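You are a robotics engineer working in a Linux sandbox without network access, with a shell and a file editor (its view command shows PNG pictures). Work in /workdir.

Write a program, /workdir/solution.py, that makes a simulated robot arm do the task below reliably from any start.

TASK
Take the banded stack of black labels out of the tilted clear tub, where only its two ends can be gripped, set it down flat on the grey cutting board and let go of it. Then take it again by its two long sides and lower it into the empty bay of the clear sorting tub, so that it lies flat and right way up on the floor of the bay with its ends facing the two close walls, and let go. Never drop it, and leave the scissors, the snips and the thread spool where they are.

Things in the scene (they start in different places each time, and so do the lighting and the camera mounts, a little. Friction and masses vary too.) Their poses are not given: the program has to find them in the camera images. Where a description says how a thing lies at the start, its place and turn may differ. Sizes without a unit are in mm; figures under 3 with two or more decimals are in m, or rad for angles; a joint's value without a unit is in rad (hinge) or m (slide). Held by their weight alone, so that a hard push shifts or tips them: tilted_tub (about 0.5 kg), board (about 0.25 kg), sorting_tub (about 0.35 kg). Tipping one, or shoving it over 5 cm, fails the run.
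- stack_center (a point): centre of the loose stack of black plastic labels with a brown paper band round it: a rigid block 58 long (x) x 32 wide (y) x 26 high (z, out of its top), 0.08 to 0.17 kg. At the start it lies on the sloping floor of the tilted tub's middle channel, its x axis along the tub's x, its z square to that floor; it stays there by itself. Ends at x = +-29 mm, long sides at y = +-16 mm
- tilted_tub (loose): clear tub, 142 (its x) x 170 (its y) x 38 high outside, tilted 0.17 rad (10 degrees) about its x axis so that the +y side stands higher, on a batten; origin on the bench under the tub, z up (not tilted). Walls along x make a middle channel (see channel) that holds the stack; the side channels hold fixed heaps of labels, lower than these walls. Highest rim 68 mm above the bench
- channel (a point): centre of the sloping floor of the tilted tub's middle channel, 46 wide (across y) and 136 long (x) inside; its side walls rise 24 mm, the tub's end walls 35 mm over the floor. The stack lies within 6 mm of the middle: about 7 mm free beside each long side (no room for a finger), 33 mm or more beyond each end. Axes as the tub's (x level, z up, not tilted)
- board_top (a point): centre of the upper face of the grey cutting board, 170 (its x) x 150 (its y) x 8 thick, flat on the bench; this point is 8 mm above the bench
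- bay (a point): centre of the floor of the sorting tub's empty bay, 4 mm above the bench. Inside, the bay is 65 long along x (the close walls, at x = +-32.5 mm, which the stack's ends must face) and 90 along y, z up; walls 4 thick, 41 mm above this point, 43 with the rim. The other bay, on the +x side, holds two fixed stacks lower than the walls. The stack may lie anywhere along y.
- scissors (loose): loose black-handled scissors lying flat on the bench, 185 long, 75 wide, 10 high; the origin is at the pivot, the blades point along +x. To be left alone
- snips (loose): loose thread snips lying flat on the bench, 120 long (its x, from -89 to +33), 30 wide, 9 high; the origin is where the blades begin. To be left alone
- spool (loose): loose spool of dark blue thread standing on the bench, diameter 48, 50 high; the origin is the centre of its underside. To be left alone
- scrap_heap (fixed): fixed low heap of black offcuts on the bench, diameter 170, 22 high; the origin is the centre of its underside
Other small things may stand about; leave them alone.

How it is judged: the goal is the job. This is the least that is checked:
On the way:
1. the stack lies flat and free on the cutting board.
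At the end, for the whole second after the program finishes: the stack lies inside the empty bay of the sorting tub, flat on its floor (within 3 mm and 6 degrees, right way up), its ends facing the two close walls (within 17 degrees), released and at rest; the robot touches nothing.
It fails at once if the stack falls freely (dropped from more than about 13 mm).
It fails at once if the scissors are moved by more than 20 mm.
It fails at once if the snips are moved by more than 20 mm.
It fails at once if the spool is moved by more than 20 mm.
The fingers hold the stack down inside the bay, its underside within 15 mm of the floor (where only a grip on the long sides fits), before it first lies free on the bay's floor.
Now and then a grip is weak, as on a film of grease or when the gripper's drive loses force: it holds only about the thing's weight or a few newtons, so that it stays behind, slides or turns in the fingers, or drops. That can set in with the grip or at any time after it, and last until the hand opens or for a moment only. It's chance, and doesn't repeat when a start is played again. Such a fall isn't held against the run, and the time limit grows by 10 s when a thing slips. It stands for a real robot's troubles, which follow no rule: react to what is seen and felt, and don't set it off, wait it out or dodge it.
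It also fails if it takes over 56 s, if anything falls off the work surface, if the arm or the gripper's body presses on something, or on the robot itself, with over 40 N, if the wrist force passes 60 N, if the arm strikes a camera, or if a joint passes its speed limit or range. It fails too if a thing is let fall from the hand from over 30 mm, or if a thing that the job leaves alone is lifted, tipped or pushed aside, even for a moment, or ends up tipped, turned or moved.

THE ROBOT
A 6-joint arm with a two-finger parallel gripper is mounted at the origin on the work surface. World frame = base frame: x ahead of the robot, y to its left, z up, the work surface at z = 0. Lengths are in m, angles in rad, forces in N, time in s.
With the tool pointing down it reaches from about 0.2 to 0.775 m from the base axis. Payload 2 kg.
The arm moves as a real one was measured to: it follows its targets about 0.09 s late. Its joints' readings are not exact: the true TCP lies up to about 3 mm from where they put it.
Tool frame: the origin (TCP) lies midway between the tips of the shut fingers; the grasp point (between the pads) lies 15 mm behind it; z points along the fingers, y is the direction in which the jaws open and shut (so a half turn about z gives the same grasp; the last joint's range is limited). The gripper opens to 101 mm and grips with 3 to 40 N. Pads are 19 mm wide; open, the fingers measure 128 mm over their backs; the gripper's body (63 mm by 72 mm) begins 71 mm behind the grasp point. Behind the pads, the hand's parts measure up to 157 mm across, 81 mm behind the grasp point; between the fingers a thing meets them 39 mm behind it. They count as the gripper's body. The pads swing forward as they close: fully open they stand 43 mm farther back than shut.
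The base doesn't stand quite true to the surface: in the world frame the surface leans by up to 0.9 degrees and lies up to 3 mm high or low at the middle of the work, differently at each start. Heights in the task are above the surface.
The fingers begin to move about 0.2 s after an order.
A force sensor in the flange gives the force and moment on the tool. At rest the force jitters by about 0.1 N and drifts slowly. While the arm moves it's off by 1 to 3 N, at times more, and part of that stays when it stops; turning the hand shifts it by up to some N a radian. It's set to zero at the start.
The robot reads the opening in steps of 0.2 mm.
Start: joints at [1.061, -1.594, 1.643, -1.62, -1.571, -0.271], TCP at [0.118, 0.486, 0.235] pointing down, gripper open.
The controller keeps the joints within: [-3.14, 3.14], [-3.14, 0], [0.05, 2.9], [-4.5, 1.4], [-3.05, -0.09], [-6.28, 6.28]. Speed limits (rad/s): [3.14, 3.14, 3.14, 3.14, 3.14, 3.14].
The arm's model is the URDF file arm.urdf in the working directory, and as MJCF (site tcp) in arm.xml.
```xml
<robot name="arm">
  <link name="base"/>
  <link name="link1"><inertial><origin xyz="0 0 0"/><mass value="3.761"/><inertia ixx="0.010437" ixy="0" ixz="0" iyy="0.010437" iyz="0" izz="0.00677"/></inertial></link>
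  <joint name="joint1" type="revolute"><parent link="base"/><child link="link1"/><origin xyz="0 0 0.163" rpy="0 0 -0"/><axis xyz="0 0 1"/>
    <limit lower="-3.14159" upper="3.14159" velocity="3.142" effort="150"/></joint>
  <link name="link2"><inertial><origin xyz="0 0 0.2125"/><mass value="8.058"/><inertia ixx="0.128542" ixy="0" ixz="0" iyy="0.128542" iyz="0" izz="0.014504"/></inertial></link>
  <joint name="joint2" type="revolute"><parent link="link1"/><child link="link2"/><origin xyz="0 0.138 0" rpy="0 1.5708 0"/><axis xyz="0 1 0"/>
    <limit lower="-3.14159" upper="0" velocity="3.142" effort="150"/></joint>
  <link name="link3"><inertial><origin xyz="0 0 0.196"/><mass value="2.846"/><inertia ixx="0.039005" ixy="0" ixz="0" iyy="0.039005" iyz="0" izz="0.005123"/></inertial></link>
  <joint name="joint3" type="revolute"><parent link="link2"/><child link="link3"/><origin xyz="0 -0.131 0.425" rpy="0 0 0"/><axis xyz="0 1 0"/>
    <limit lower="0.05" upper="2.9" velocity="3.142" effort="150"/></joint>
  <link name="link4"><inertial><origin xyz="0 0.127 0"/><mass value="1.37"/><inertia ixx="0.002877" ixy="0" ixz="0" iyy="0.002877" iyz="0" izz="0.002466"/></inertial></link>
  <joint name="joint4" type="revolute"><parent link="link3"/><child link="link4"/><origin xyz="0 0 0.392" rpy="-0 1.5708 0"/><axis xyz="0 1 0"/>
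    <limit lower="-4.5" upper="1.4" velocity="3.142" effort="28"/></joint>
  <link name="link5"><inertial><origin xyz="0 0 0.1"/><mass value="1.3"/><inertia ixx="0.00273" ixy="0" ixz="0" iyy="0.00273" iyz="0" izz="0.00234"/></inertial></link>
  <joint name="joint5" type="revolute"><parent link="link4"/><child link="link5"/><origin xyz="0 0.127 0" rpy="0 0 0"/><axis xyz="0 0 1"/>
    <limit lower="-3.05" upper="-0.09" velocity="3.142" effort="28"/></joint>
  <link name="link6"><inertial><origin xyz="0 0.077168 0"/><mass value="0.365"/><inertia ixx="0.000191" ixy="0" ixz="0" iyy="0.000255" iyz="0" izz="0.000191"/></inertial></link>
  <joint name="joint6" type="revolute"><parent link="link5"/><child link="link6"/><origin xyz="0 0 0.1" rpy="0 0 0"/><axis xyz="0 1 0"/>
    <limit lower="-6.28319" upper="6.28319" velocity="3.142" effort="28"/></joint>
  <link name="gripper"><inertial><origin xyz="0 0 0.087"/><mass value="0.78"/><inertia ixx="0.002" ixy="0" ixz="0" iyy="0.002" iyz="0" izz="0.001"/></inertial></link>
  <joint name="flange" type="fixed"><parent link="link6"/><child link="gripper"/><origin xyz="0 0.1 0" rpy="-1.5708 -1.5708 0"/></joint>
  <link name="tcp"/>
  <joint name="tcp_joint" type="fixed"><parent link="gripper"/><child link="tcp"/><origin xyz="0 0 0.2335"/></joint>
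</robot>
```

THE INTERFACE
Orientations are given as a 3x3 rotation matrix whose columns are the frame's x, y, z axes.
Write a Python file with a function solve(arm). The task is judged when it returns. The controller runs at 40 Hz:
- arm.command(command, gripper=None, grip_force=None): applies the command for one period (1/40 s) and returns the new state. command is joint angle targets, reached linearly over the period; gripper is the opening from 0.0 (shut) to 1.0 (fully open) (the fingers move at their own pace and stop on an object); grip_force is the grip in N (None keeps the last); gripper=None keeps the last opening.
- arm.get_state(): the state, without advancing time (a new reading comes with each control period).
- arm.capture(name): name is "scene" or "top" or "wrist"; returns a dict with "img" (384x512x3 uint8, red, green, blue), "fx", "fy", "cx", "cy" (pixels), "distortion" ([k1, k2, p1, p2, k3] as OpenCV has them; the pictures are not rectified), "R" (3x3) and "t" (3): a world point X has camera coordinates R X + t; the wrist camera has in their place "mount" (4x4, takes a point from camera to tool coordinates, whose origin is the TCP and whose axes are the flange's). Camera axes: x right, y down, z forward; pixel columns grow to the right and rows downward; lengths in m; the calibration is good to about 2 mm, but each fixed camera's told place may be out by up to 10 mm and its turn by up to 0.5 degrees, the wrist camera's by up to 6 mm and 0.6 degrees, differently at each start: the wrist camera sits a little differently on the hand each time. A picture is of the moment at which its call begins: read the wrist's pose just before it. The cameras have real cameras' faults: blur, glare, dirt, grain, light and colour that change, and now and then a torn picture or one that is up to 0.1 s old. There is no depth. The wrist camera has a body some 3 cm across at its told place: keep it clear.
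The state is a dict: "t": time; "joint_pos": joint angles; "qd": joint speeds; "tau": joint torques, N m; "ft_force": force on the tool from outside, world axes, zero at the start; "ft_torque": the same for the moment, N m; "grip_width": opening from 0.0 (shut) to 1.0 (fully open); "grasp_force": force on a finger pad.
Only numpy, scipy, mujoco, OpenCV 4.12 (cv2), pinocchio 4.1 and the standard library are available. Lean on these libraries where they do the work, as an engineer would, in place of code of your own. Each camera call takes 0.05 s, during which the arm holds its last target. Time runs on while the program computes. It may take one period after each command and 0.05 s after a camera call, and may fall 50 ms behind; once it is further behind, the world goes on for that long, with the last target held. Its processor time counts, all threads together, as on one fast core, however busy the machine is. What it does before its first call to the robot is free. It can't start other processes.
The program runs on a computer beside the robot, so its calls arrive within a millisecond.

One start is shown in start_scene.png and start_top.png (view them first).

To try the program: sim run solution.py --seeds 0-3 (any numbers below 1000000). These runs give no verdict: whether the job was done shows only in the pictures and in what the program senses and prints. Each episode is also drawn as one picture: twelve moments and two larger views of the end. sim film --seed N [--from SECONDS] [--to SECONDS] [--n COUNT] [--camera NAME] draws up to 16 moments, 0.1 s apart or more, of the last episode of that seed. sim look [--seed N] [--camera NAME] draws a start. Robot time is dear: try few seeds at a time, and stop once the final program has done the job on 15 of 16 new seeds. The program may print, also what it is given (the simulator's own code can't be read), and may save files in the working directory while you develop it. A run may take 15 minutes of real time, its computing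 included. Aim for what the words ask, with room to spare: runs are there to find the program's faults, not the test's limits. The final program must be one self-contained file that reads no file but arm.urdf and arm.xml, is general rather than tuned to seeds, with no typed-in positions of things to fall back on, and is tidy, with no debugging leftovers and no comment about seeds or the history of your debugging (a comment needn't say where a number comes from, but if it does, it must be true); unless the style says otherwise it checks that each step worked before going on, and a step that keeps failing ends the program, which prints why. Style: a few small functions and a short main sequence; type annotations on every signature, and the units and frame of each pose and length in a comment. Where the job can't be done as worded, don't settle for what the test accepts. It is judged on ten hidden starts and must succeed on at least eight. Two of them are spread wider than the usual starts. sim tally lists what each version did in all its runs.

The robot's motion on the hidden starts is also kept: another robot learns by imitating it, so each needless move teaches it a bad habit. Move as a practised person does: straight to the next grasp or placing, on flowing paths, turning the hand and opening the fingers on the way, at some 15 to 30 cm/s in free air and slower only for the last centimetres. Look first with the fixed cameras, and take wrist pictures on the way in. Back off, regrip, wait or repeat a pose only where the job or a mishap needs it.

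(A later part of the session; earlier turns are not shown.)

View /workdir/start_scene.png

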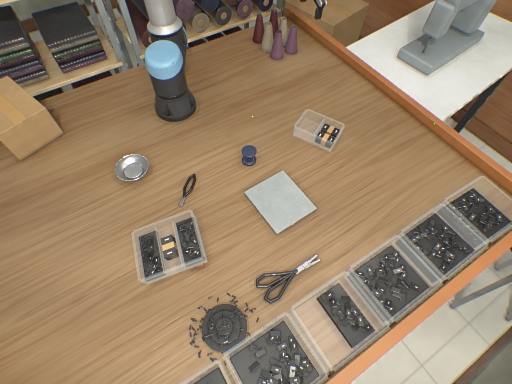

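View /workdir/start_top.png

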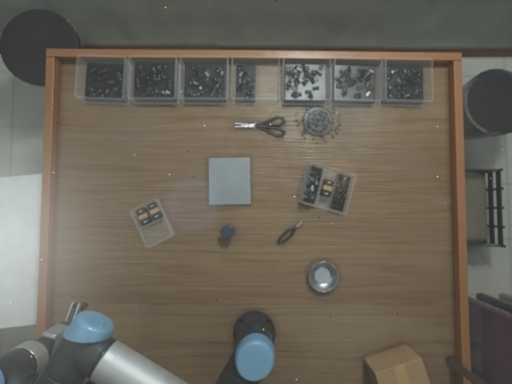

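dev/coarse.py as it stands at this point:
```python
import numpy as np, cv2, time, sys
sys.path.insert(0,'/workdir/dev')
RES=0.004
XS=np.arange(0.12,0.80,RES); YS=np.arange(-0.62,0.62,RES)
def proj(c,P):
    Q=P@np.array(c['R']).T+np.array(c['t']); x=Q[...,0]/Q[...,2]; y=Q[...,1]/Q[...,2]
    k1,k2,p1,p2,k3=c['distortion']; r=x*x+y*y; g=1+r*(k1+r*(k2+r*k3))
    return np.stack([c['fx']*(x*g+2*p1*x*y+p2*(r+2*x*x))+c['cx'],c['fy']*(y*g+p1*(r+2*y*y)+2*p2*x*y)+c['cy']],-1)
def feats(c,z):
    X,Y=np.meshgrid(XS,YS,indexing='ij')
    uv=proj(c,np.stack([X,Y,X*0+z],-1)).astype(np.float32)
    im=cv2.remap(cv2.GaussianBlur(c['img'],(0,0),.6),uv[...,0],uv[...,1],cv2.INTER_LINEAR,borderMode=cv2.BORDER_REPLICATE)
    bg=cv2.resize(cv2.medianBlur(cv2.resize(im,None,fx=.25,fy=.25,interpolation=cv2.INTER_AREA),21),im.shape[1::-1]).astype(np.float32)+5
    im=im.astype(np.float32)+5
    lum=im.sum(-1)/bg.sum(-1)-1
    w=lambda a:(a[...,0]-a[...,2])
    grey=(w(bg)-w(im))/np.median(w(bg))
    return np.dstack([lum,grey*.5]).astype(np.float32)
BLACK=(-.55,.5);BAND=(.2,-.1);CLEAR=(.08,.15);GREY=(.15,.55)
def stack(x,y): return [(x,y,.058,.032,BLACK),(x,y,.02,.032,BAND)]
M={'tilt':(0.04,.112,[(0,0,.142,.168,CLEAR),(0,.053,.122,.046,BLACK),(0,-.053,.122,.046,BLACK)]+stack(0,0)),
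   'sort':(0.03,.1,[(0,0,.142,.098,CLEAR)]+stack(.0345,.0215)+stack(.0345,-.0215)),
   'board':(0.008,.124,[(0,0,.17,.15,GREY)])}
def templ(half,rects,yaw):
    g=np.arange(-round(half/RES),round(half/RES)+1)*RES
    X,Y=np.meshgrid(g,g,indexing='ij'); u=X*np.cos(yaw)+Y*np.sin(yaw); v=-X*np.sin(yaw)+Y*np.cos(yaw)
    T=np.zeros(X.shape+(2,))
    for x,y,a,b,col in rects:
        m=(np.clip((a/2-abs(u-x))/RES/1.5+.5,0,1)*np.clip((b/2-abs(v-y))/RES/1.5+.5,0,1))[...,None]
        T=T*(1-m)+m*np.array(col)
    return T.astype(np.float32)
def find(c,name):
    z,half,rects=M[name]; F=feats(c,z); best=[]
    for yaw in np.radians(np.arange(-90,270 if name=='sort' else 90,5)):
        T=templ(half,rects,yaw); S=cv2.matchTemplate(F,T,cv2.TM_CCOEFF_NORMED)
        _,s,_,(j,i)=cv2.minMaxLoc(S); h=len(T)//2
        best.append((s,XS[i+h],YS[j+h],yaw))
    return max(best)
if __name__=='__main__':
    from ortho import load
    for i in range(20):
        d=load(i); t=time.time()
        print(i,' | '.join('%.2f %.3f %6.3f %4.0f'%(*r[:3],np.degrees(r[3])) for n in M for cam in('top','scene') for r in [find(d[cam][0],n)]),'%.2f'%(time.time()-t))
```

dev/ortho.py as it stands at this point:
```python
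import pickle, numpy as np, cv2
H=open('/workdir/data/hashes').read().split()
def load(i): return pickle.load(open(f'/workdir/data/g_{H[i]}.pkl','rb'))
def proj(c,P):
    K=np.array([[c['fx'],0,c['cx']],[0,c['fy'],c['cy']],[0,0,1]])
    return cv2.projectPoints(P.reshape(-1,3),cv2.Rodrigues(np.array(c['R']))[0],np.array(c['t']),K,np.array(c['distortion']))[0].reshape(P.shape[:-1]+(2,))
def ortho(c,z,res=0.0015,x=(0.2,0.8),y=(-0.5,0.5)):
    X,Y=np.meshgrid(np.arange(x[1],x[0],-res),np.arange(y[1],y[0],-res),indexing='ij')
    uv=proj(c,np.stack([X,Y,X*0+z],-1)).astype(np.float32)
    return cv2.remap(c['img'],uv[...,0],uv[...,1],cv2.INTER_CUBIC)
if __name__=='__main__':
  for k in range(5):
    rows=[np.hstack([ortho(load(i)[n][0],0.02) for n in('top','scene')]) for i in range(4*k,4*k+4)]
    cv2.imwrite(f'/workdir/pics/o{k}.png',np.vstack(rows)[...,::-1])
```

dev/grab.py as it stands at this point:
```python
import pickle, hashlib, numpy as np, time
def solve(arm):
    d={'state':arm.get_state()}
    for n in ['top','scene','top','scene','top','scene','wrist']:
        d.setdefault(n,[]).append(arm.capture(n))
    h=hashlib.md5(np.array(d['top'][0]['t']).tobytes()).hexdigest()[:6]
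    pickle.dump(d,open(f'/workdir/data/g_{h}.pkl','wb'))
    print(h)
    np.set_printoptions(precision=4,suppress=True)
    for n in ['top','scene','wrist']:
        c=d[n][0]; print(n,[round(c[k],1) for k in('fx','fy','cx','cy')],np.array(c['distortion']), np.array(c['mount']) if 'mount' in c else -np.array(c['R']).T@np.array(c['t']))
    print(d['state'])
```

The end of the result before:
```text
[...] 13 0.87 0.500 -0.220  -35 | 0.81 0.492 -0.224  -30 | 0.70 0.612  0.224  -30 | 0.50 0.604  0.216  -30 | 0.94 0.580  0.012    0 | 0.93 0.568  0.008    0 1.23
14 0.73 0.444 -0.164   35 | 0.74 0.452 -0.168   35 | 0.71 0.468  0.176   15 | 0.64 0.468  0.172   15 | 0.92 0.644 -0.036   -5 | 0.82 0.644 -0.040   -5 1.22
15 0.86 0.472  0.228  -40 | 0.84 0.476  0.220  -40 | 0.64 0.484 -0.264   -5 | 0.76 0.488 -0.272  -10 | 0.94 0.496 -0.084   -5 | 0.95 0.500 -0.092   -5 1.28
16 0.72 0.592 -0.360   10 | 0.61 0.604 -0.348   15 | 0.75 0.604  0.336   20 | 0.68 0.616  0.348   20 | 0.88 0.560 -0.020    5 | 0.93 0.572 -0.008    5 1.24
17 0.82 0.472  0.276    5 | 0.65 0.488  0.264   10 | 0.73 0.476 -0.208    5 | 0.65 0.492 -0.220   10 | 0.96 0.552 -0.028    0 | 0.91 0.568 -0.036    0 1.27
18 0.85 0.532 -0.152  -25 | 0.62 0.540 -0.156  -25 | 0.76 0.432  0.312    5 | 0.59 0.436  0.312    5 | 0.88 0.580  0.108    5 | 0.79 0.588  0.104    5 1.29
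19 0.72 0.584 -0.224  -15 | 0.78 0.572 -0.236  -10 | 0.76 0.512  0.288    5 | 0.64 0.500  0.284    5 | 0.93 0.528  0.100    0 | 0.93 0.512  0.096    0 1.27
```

```bash
cd /workdir; cat > dev/kin.py <<'E'
import numpy as np, mujoco
from scipy.spatial.transform import Rotation as Ro
m=mujoco.MjModel.from_xml_path('/workdir/arm.xml'); d=mujoco.MjData(m)
def fk(q):
    d.qpos[:]=q; mujoco.mj_kinematics(m,d); T=np.eye(4); T[:3,:3]=d.site_xmat[0].reshape(3,3); T[:3,3]=d.site_xpos[0]; return T
def ik(T,q):
    q=np.array(q); J=np.zeros((6,6))
    for _ in range(30):
        C=fk(q); mujoco.mj_comPos(m,d); mujoco.mj_jacSite(m,d,J[:3],J[3:],0)
        e=np.r_[T[:3,3]-C[:3,3],Ro.from_matrix(T[:3,:3]@C[:3,:3].T).as_rotvec()]
        if abs(e).max()<1e-6: break
        s=np.linalg.solve(J,e); q+=s/max(1,abs(s).max()/.4)
    return q
def down(x,y,z,yaw):
    T=np.eye(4); c,s=np.cos(yaw),np.sin(yaw); T[:3,:3]=[[c,s,0],[s,-c,0],[0,0,-1]]; T[:3,3]=x,y,z; return T
E
cat > dev/views.py <<'E'
import sys; sys.path.insert(0,'/workdir/dev')
import pickle,hashlib,numpy as np
from kin import *; import coarse
def solve(arm):
    top=arm.capture('top'); h=hashlib.md5(np.array(top['t']).tobytes()).hexdigest()[:6]
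    P={n:coarse.find(top,n) for n in coarse.M}; q=np.array(arm.get_state()['joint_pos']); out=[]; log=[]
    def go(T,g,tag,dur=None):
        nonlocal q
        q1=ik(T,q); n=int(40*(dur or max(.5,abs(q1-q).max()/.9)))
        for k in range(1,n+9):
            s=min(1,k/n); s=s*s*(3-2*s); st=arm.command(q+(q1-q)*s,g); log.append((st,q+(q1-q)*s,g))
        q=q1; st=arm.get_state(); out.append(dict(tag=tag,T=fk(st['joint_pos']),st=st,c=arm.capture('wrist')))
    _,x,y,a=P['tilt']
    go(down(x,y,.19,a+np.pi/2),1.,'tilt'); go(down(x,y,.13,a+np.pi/2),.75,'tilt'); go(down(x,y,.085,a+np.pi/2),.75,'tilt'); go(down(x,y,.13,a),.55,'tilt')
    _,x,y,a=P['sort']; x-=.0345*np.cos(a); y-=.0345*np.sin(a)
    go(down(x,y,.17,a),.32,'sort'); go(down(x,y,.11,a),.32,'sort');go(down(x,y,.07,a),0.,'sort',1.); go(down(x,y,.11,a+np.pi/2),1.,'sort',2.)
    pickle.dump(dict(P=P,views=out,log=log),open(f'/workdir/data/v_{h}.pkl','wb'))
E
sim run dev/views.py --seeds 0-2
cat > dev/showv.py <<'E'
import pickle,cv2,numpy as np,sys
H=open('/workdir/data/hashes').read().split()
for i in range(3):
    v=pickle.load(open(f'/workdir/data/v_{H[i]}.pkl','rb'))['views']; I=[x['c']['img'] for x in v]
    cv2.imwrite(f'/workdir/pics/v{i}.png',np.vstack([np.hstack(I[:4]),np.hstack(I[4:])])[...,::-1])
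E
python dev/showv.py; ls pics
```

View /workdir/pics/v0.png

View /workdir/pics/v1.png

View /workdir/pics/v2.png

```text
seed 0: ran (13.22 s, 0.64 s of it while the program computed)
  peaks (forces smoothed over 0.04 s; joint_speed as a share of its limit): {'wrist_N': 3.52, 'joint_speed': 0.43}
seed 1: ran (15.48 s, 0.63 s of it while the program computed)
  peaks (forces smoothed over 0.04 s; joint_speed as a share of its limit): {'wrist_N': 1.15, 'joint_speed': 0.43}
seed 2: ran (12.27 s, 0.64 s of it while the program computed)
  peaks (forces smoothed over 0.04 s; joint_speed as a share of its limit): {'wrist_N': 3.75, 'joint_speed': 0.43}
seed 0 drawn, picture: /workdir/pics/film_23_0.png
seed 1 drawn, picture: /workdir/pics/film_23_1.png
seed 2 drawn, picture: /workdir/pics/film_23_2.png
3 run
film_23_0.png
film_23_1.png
film_23_2.png
look_1.png
look_2.png
o0.png
o1.png
o2.png
o3.png
o34.png
o4.png
v0.png
v1.png
v2.png
```

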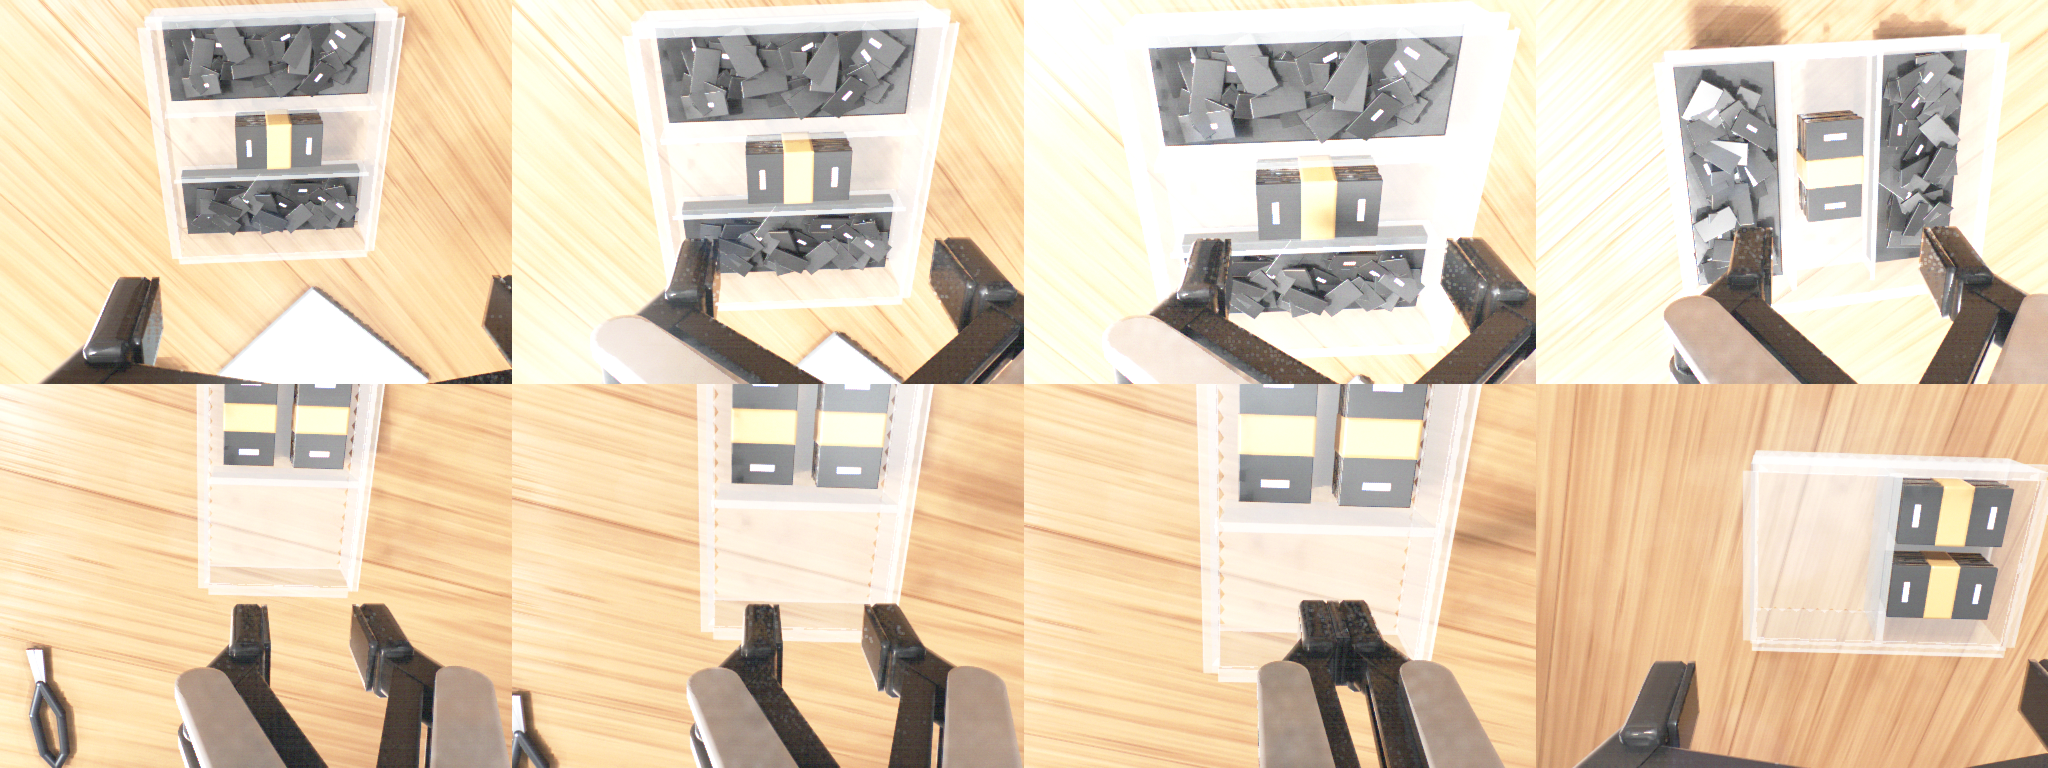

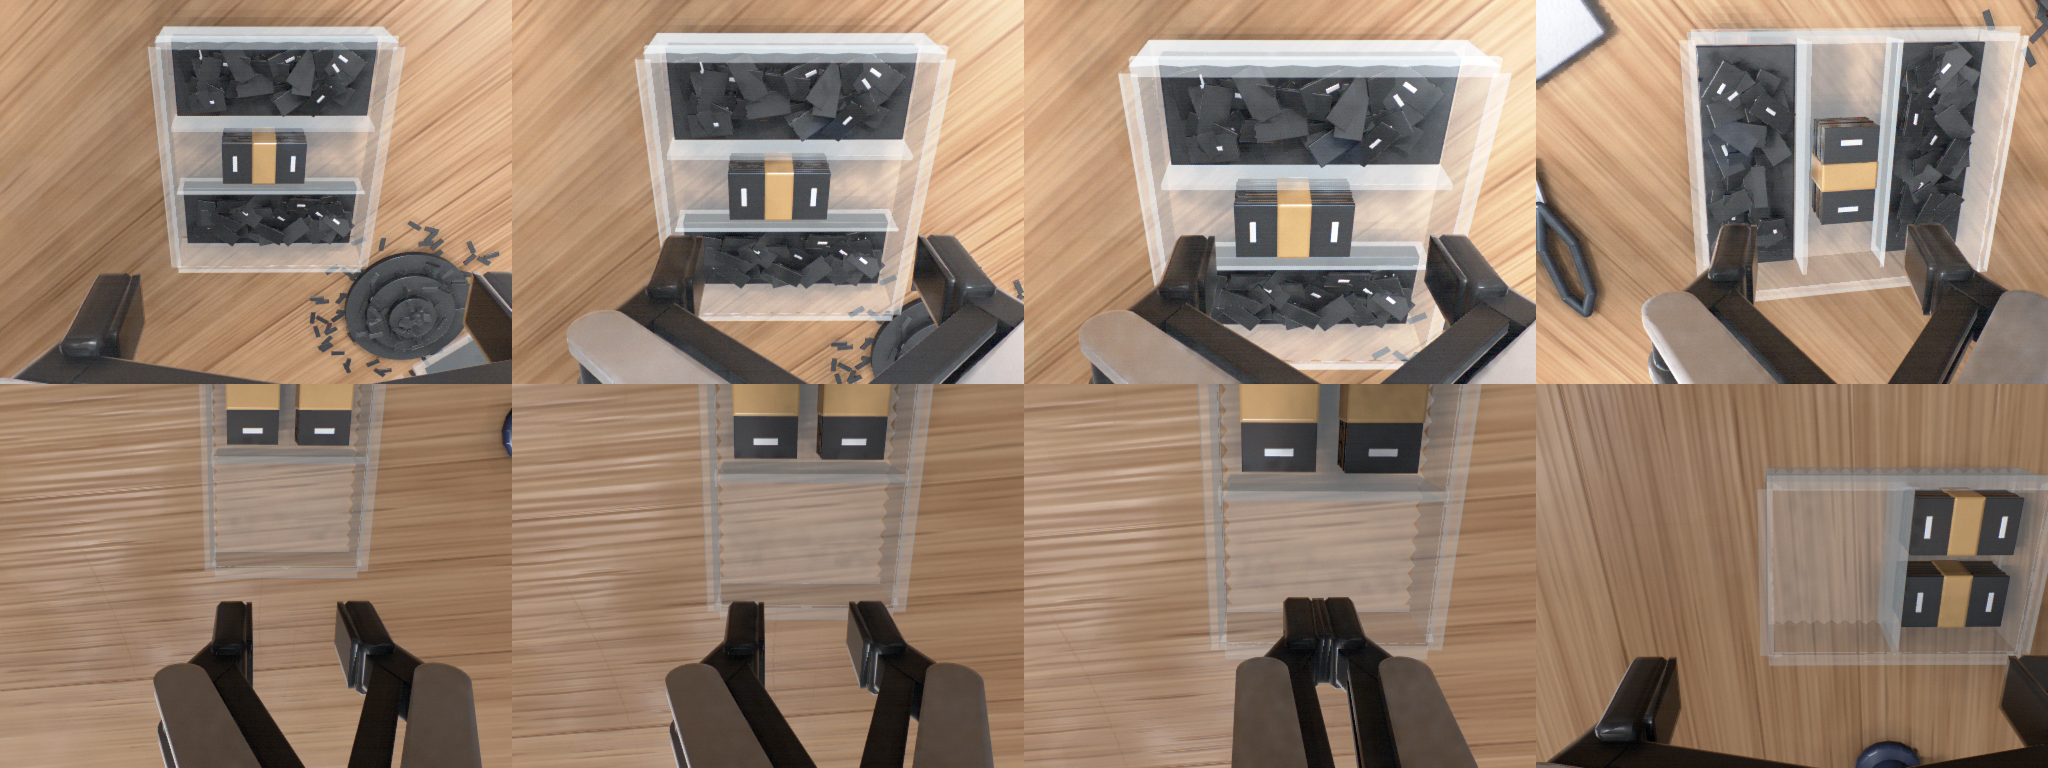

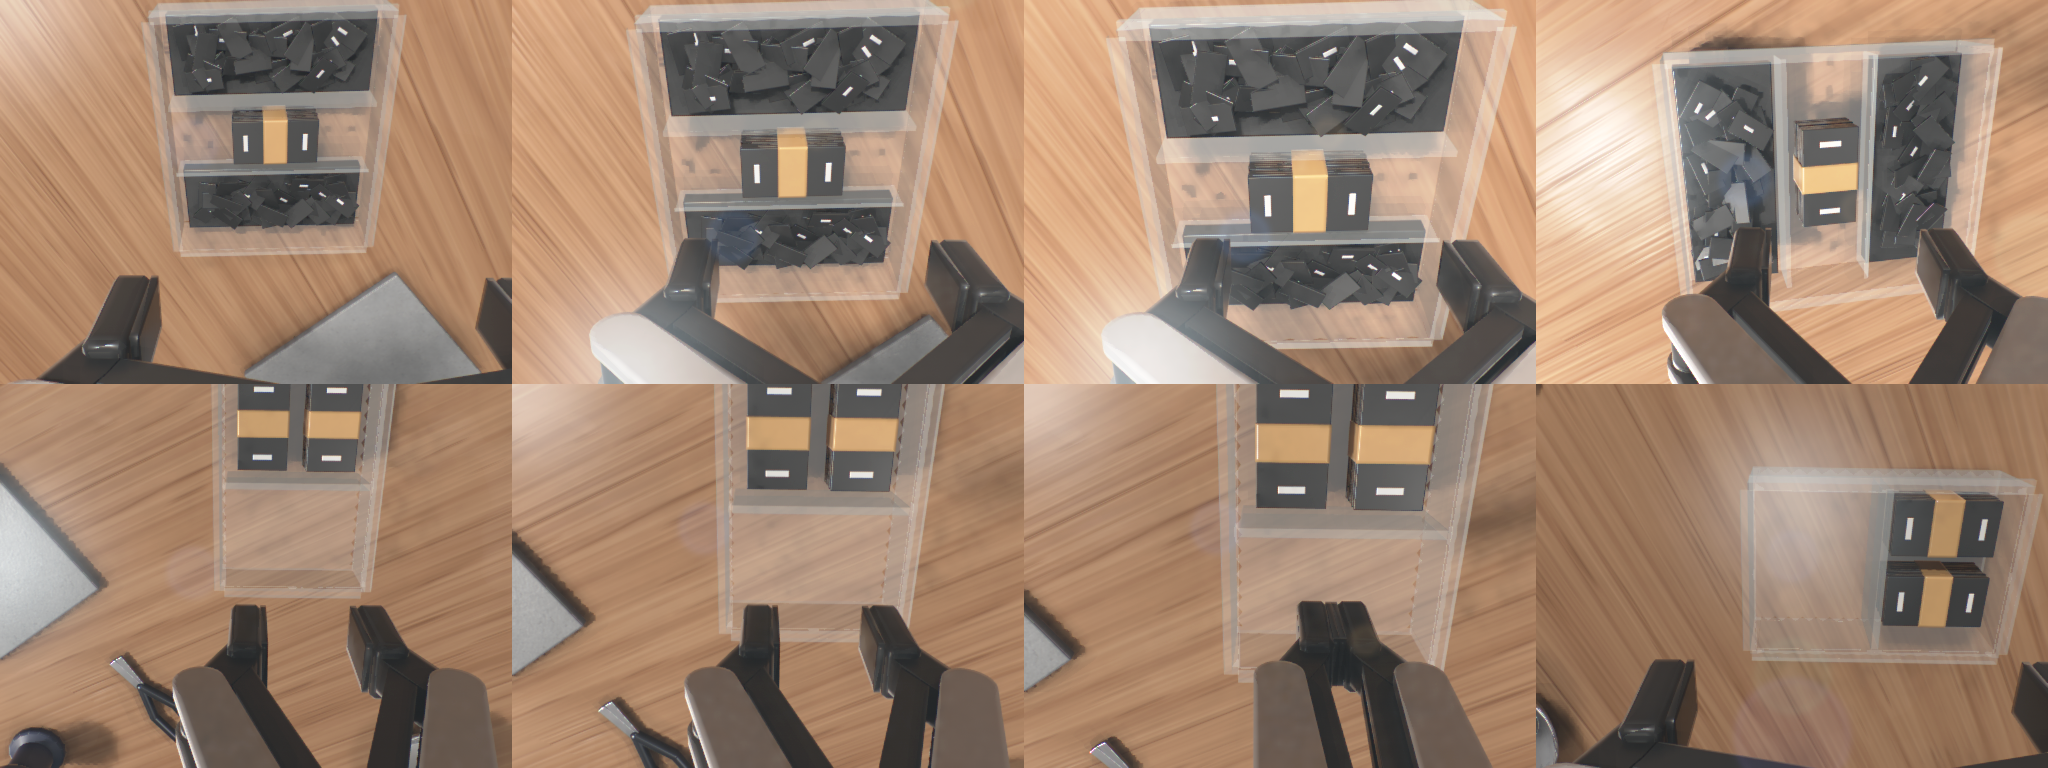

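```bash
cd /workdir; cat > dev/z.py <<'E'
import pickle,cv2,numpy as np,sys
H=open('/workdir/data/hashes').read().split()
V=[pickle.load(open(f'/workdir/data/v_{H[i]}.pkl','rb')) for i in range(3)]
z=lambda im,x,y,w,h,s:cv2.resize(im[y:y+h,x:x+w],None,fx=s,fy=s,interpolation=cv2.INTER_CUBIC)
a=np.hstack([z(V[i]['views'][2]['c']['img'],200,140,170,130,4) for i in range(3)])
b=np.hstack([z(V[i]['views'][6]['c']['img'],165,0,227,300,3)[:,:680] for i in range(3)])
cv2.imwrite('pics/z.png',np.vstack([a,b])[...,::-1])
G=[pickle.load(open(f'/workdir/data/g_{h}.pkl','rb'))['wrist'][0]['img'] for h in H]
cv2.imwrite('pics/z2.png',np.vstack([np.hstack([g[230:] for g in G[k:k+4]]) for k in range(0,20,4)]+[np.hstack([z(G[i],*r,4) for i in (1,2) for r in((50,256,128,128),(384,256,128,128))])])[...,::-1])
L=V[0]['log']
for k,(s,q,g) in enumerate(L):
    if k and (s['grip_width']!=L[k-1][0]['grip_width'] or g!=L[k-1][2]): print(round(s['t'],3),g,round(s['grip_width']*101,1),round(s['grasp_force'],1),end=' | ')
E
python dev/z.py
```

View /workdir/pics/z.png

View /workdir/pics/z2.png

View /workdir/pics/film_23_0.png

```text
1.942 0.75 101.1 0.0 | 2.142 0.75 99.8 0.0 | 2.167 0.75 98.3 0.0 | 2.192 0.75 96.8 0.0 | 2.217 0.75 94.8 0.0 | 2.242 0.75 92.6 0.0 | 2.267 0.75 90.2 0.0 | 2.292 0.75 87.6 0.0 | 2.317 0.75 85.0 0.0 | 2.342 0.75 82.0 0.0 | 2.367 0.75 78.7 0.0 | 2.392 0.75 76.3 0.0 | 2.417 0.75 75.9 0.0 | 2.442 0.75 75.7 0.0 | 3.442 0.55 75.7 0.0 | 3.642 0.55 73.7 0.0 | 3.667 0.55 70.7 0.0 | 3.692 0.55 67.6 0.0 | 3.717 0.55 64.4 0.0 | 3.742 0.55 61.1 0.0 | 3.767 0.55 58.1 0.0 | 3.792 0.55 55.9 0.0 | 3.817 0.55 55.7 0.0 | 3.867 0.55 55.4 0.0 | 5.417 0.32 55.4 0.0 | 5.617 0.32 53.5 0.0 | 5.642 0.32 50.4 0.0 | 5.667 0.32 47.4 0.0 | 5.692 0.32 44.1 0.0 | 5.717 0.32 40.9 0.0 | 5.742 0.32 37.8 0.0 | 5.767 0.32 34.6 0.0 | 5.792 0.32 32.6 0.0 | 5.817 0.32 32.4 0.0 | 8.442 0.0 32.4 0.0 | 8.642 0.0 30.2 0.0 | 8.667 0.0 27.2 0.0 | 8.692 0.0 24.1 0.0 | 8.717 0.0 20.9 0.0 | 8.742 0.0 17.8 0.0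 | 8.767 0.0 14.6 0.0 | 8.792 0.0 11.3 0.0 | 8.817 0.0 8.3 0.0 | 8.842 0.0 5.0 0.0 | 8.867 0.0 1.7 0.0 | 8.892 0.0 0.2 0.0 | 8.917 0.0 0.0 0.0 | 9.692 1.0 -0.0 0.0 | 9.892 1.0 2.0 0.0 | 9.917 1.0 5.0 0.0 | 9.942 1.0 8.3 0.0 | 9.967 1.0 11.3 0.0 | 9.992 1.0 14.6 0.0 | 10.017 1.0 17.8 0.0 | 10.042 1.0 20.9 0.0 | 10.067 1.0 24.1 0.0 | 10.092 1.0 27.4 0.0 | 10.117 1.0 30.4 0.0 | 10.142 1.0 33.7 0.0 | 10.167 1.0 36.7 0.0 | 10.192 1.0 40.0 0.0 | 10.217 1.0 43.3 0.0 | 10.242 1.0 46.3 0.0 | 10.267 1.0 49.6 0.0 | 10.292 1.0 52.8 0.0 | 10.317 1.0 55.9 0.0 | 10.342 1.0 59.1 0.0 | 10.367 1.0 62.4 0.0 | 10.392 1.0 65.4 0.0 | 10.417 1.0 68.7 0.0 | 10.442 1.0 71.8 0.0 | 10.467 1.0 75.0 0.0 | 10.492 1.0 78.1 0.0 | 10.517 1.0 81.3 0.0 | 10.542 1.0 84.1 0.0 | 10.567 1.0 87.0 0.0 | 10.592 1.0 89.8 0.0 | 10.617 1.0 92.2 0.0 | 10.642 1.0 94.4 0.0 | 10.667 1.0 96.3 0.0 | 10.692 1.0 98.1 0.0 | 10.717 1.0 99.6 0.0 | 10.742 1.0 100.7 0.0 | 10.767 1.0 100.9 0.0 |
```

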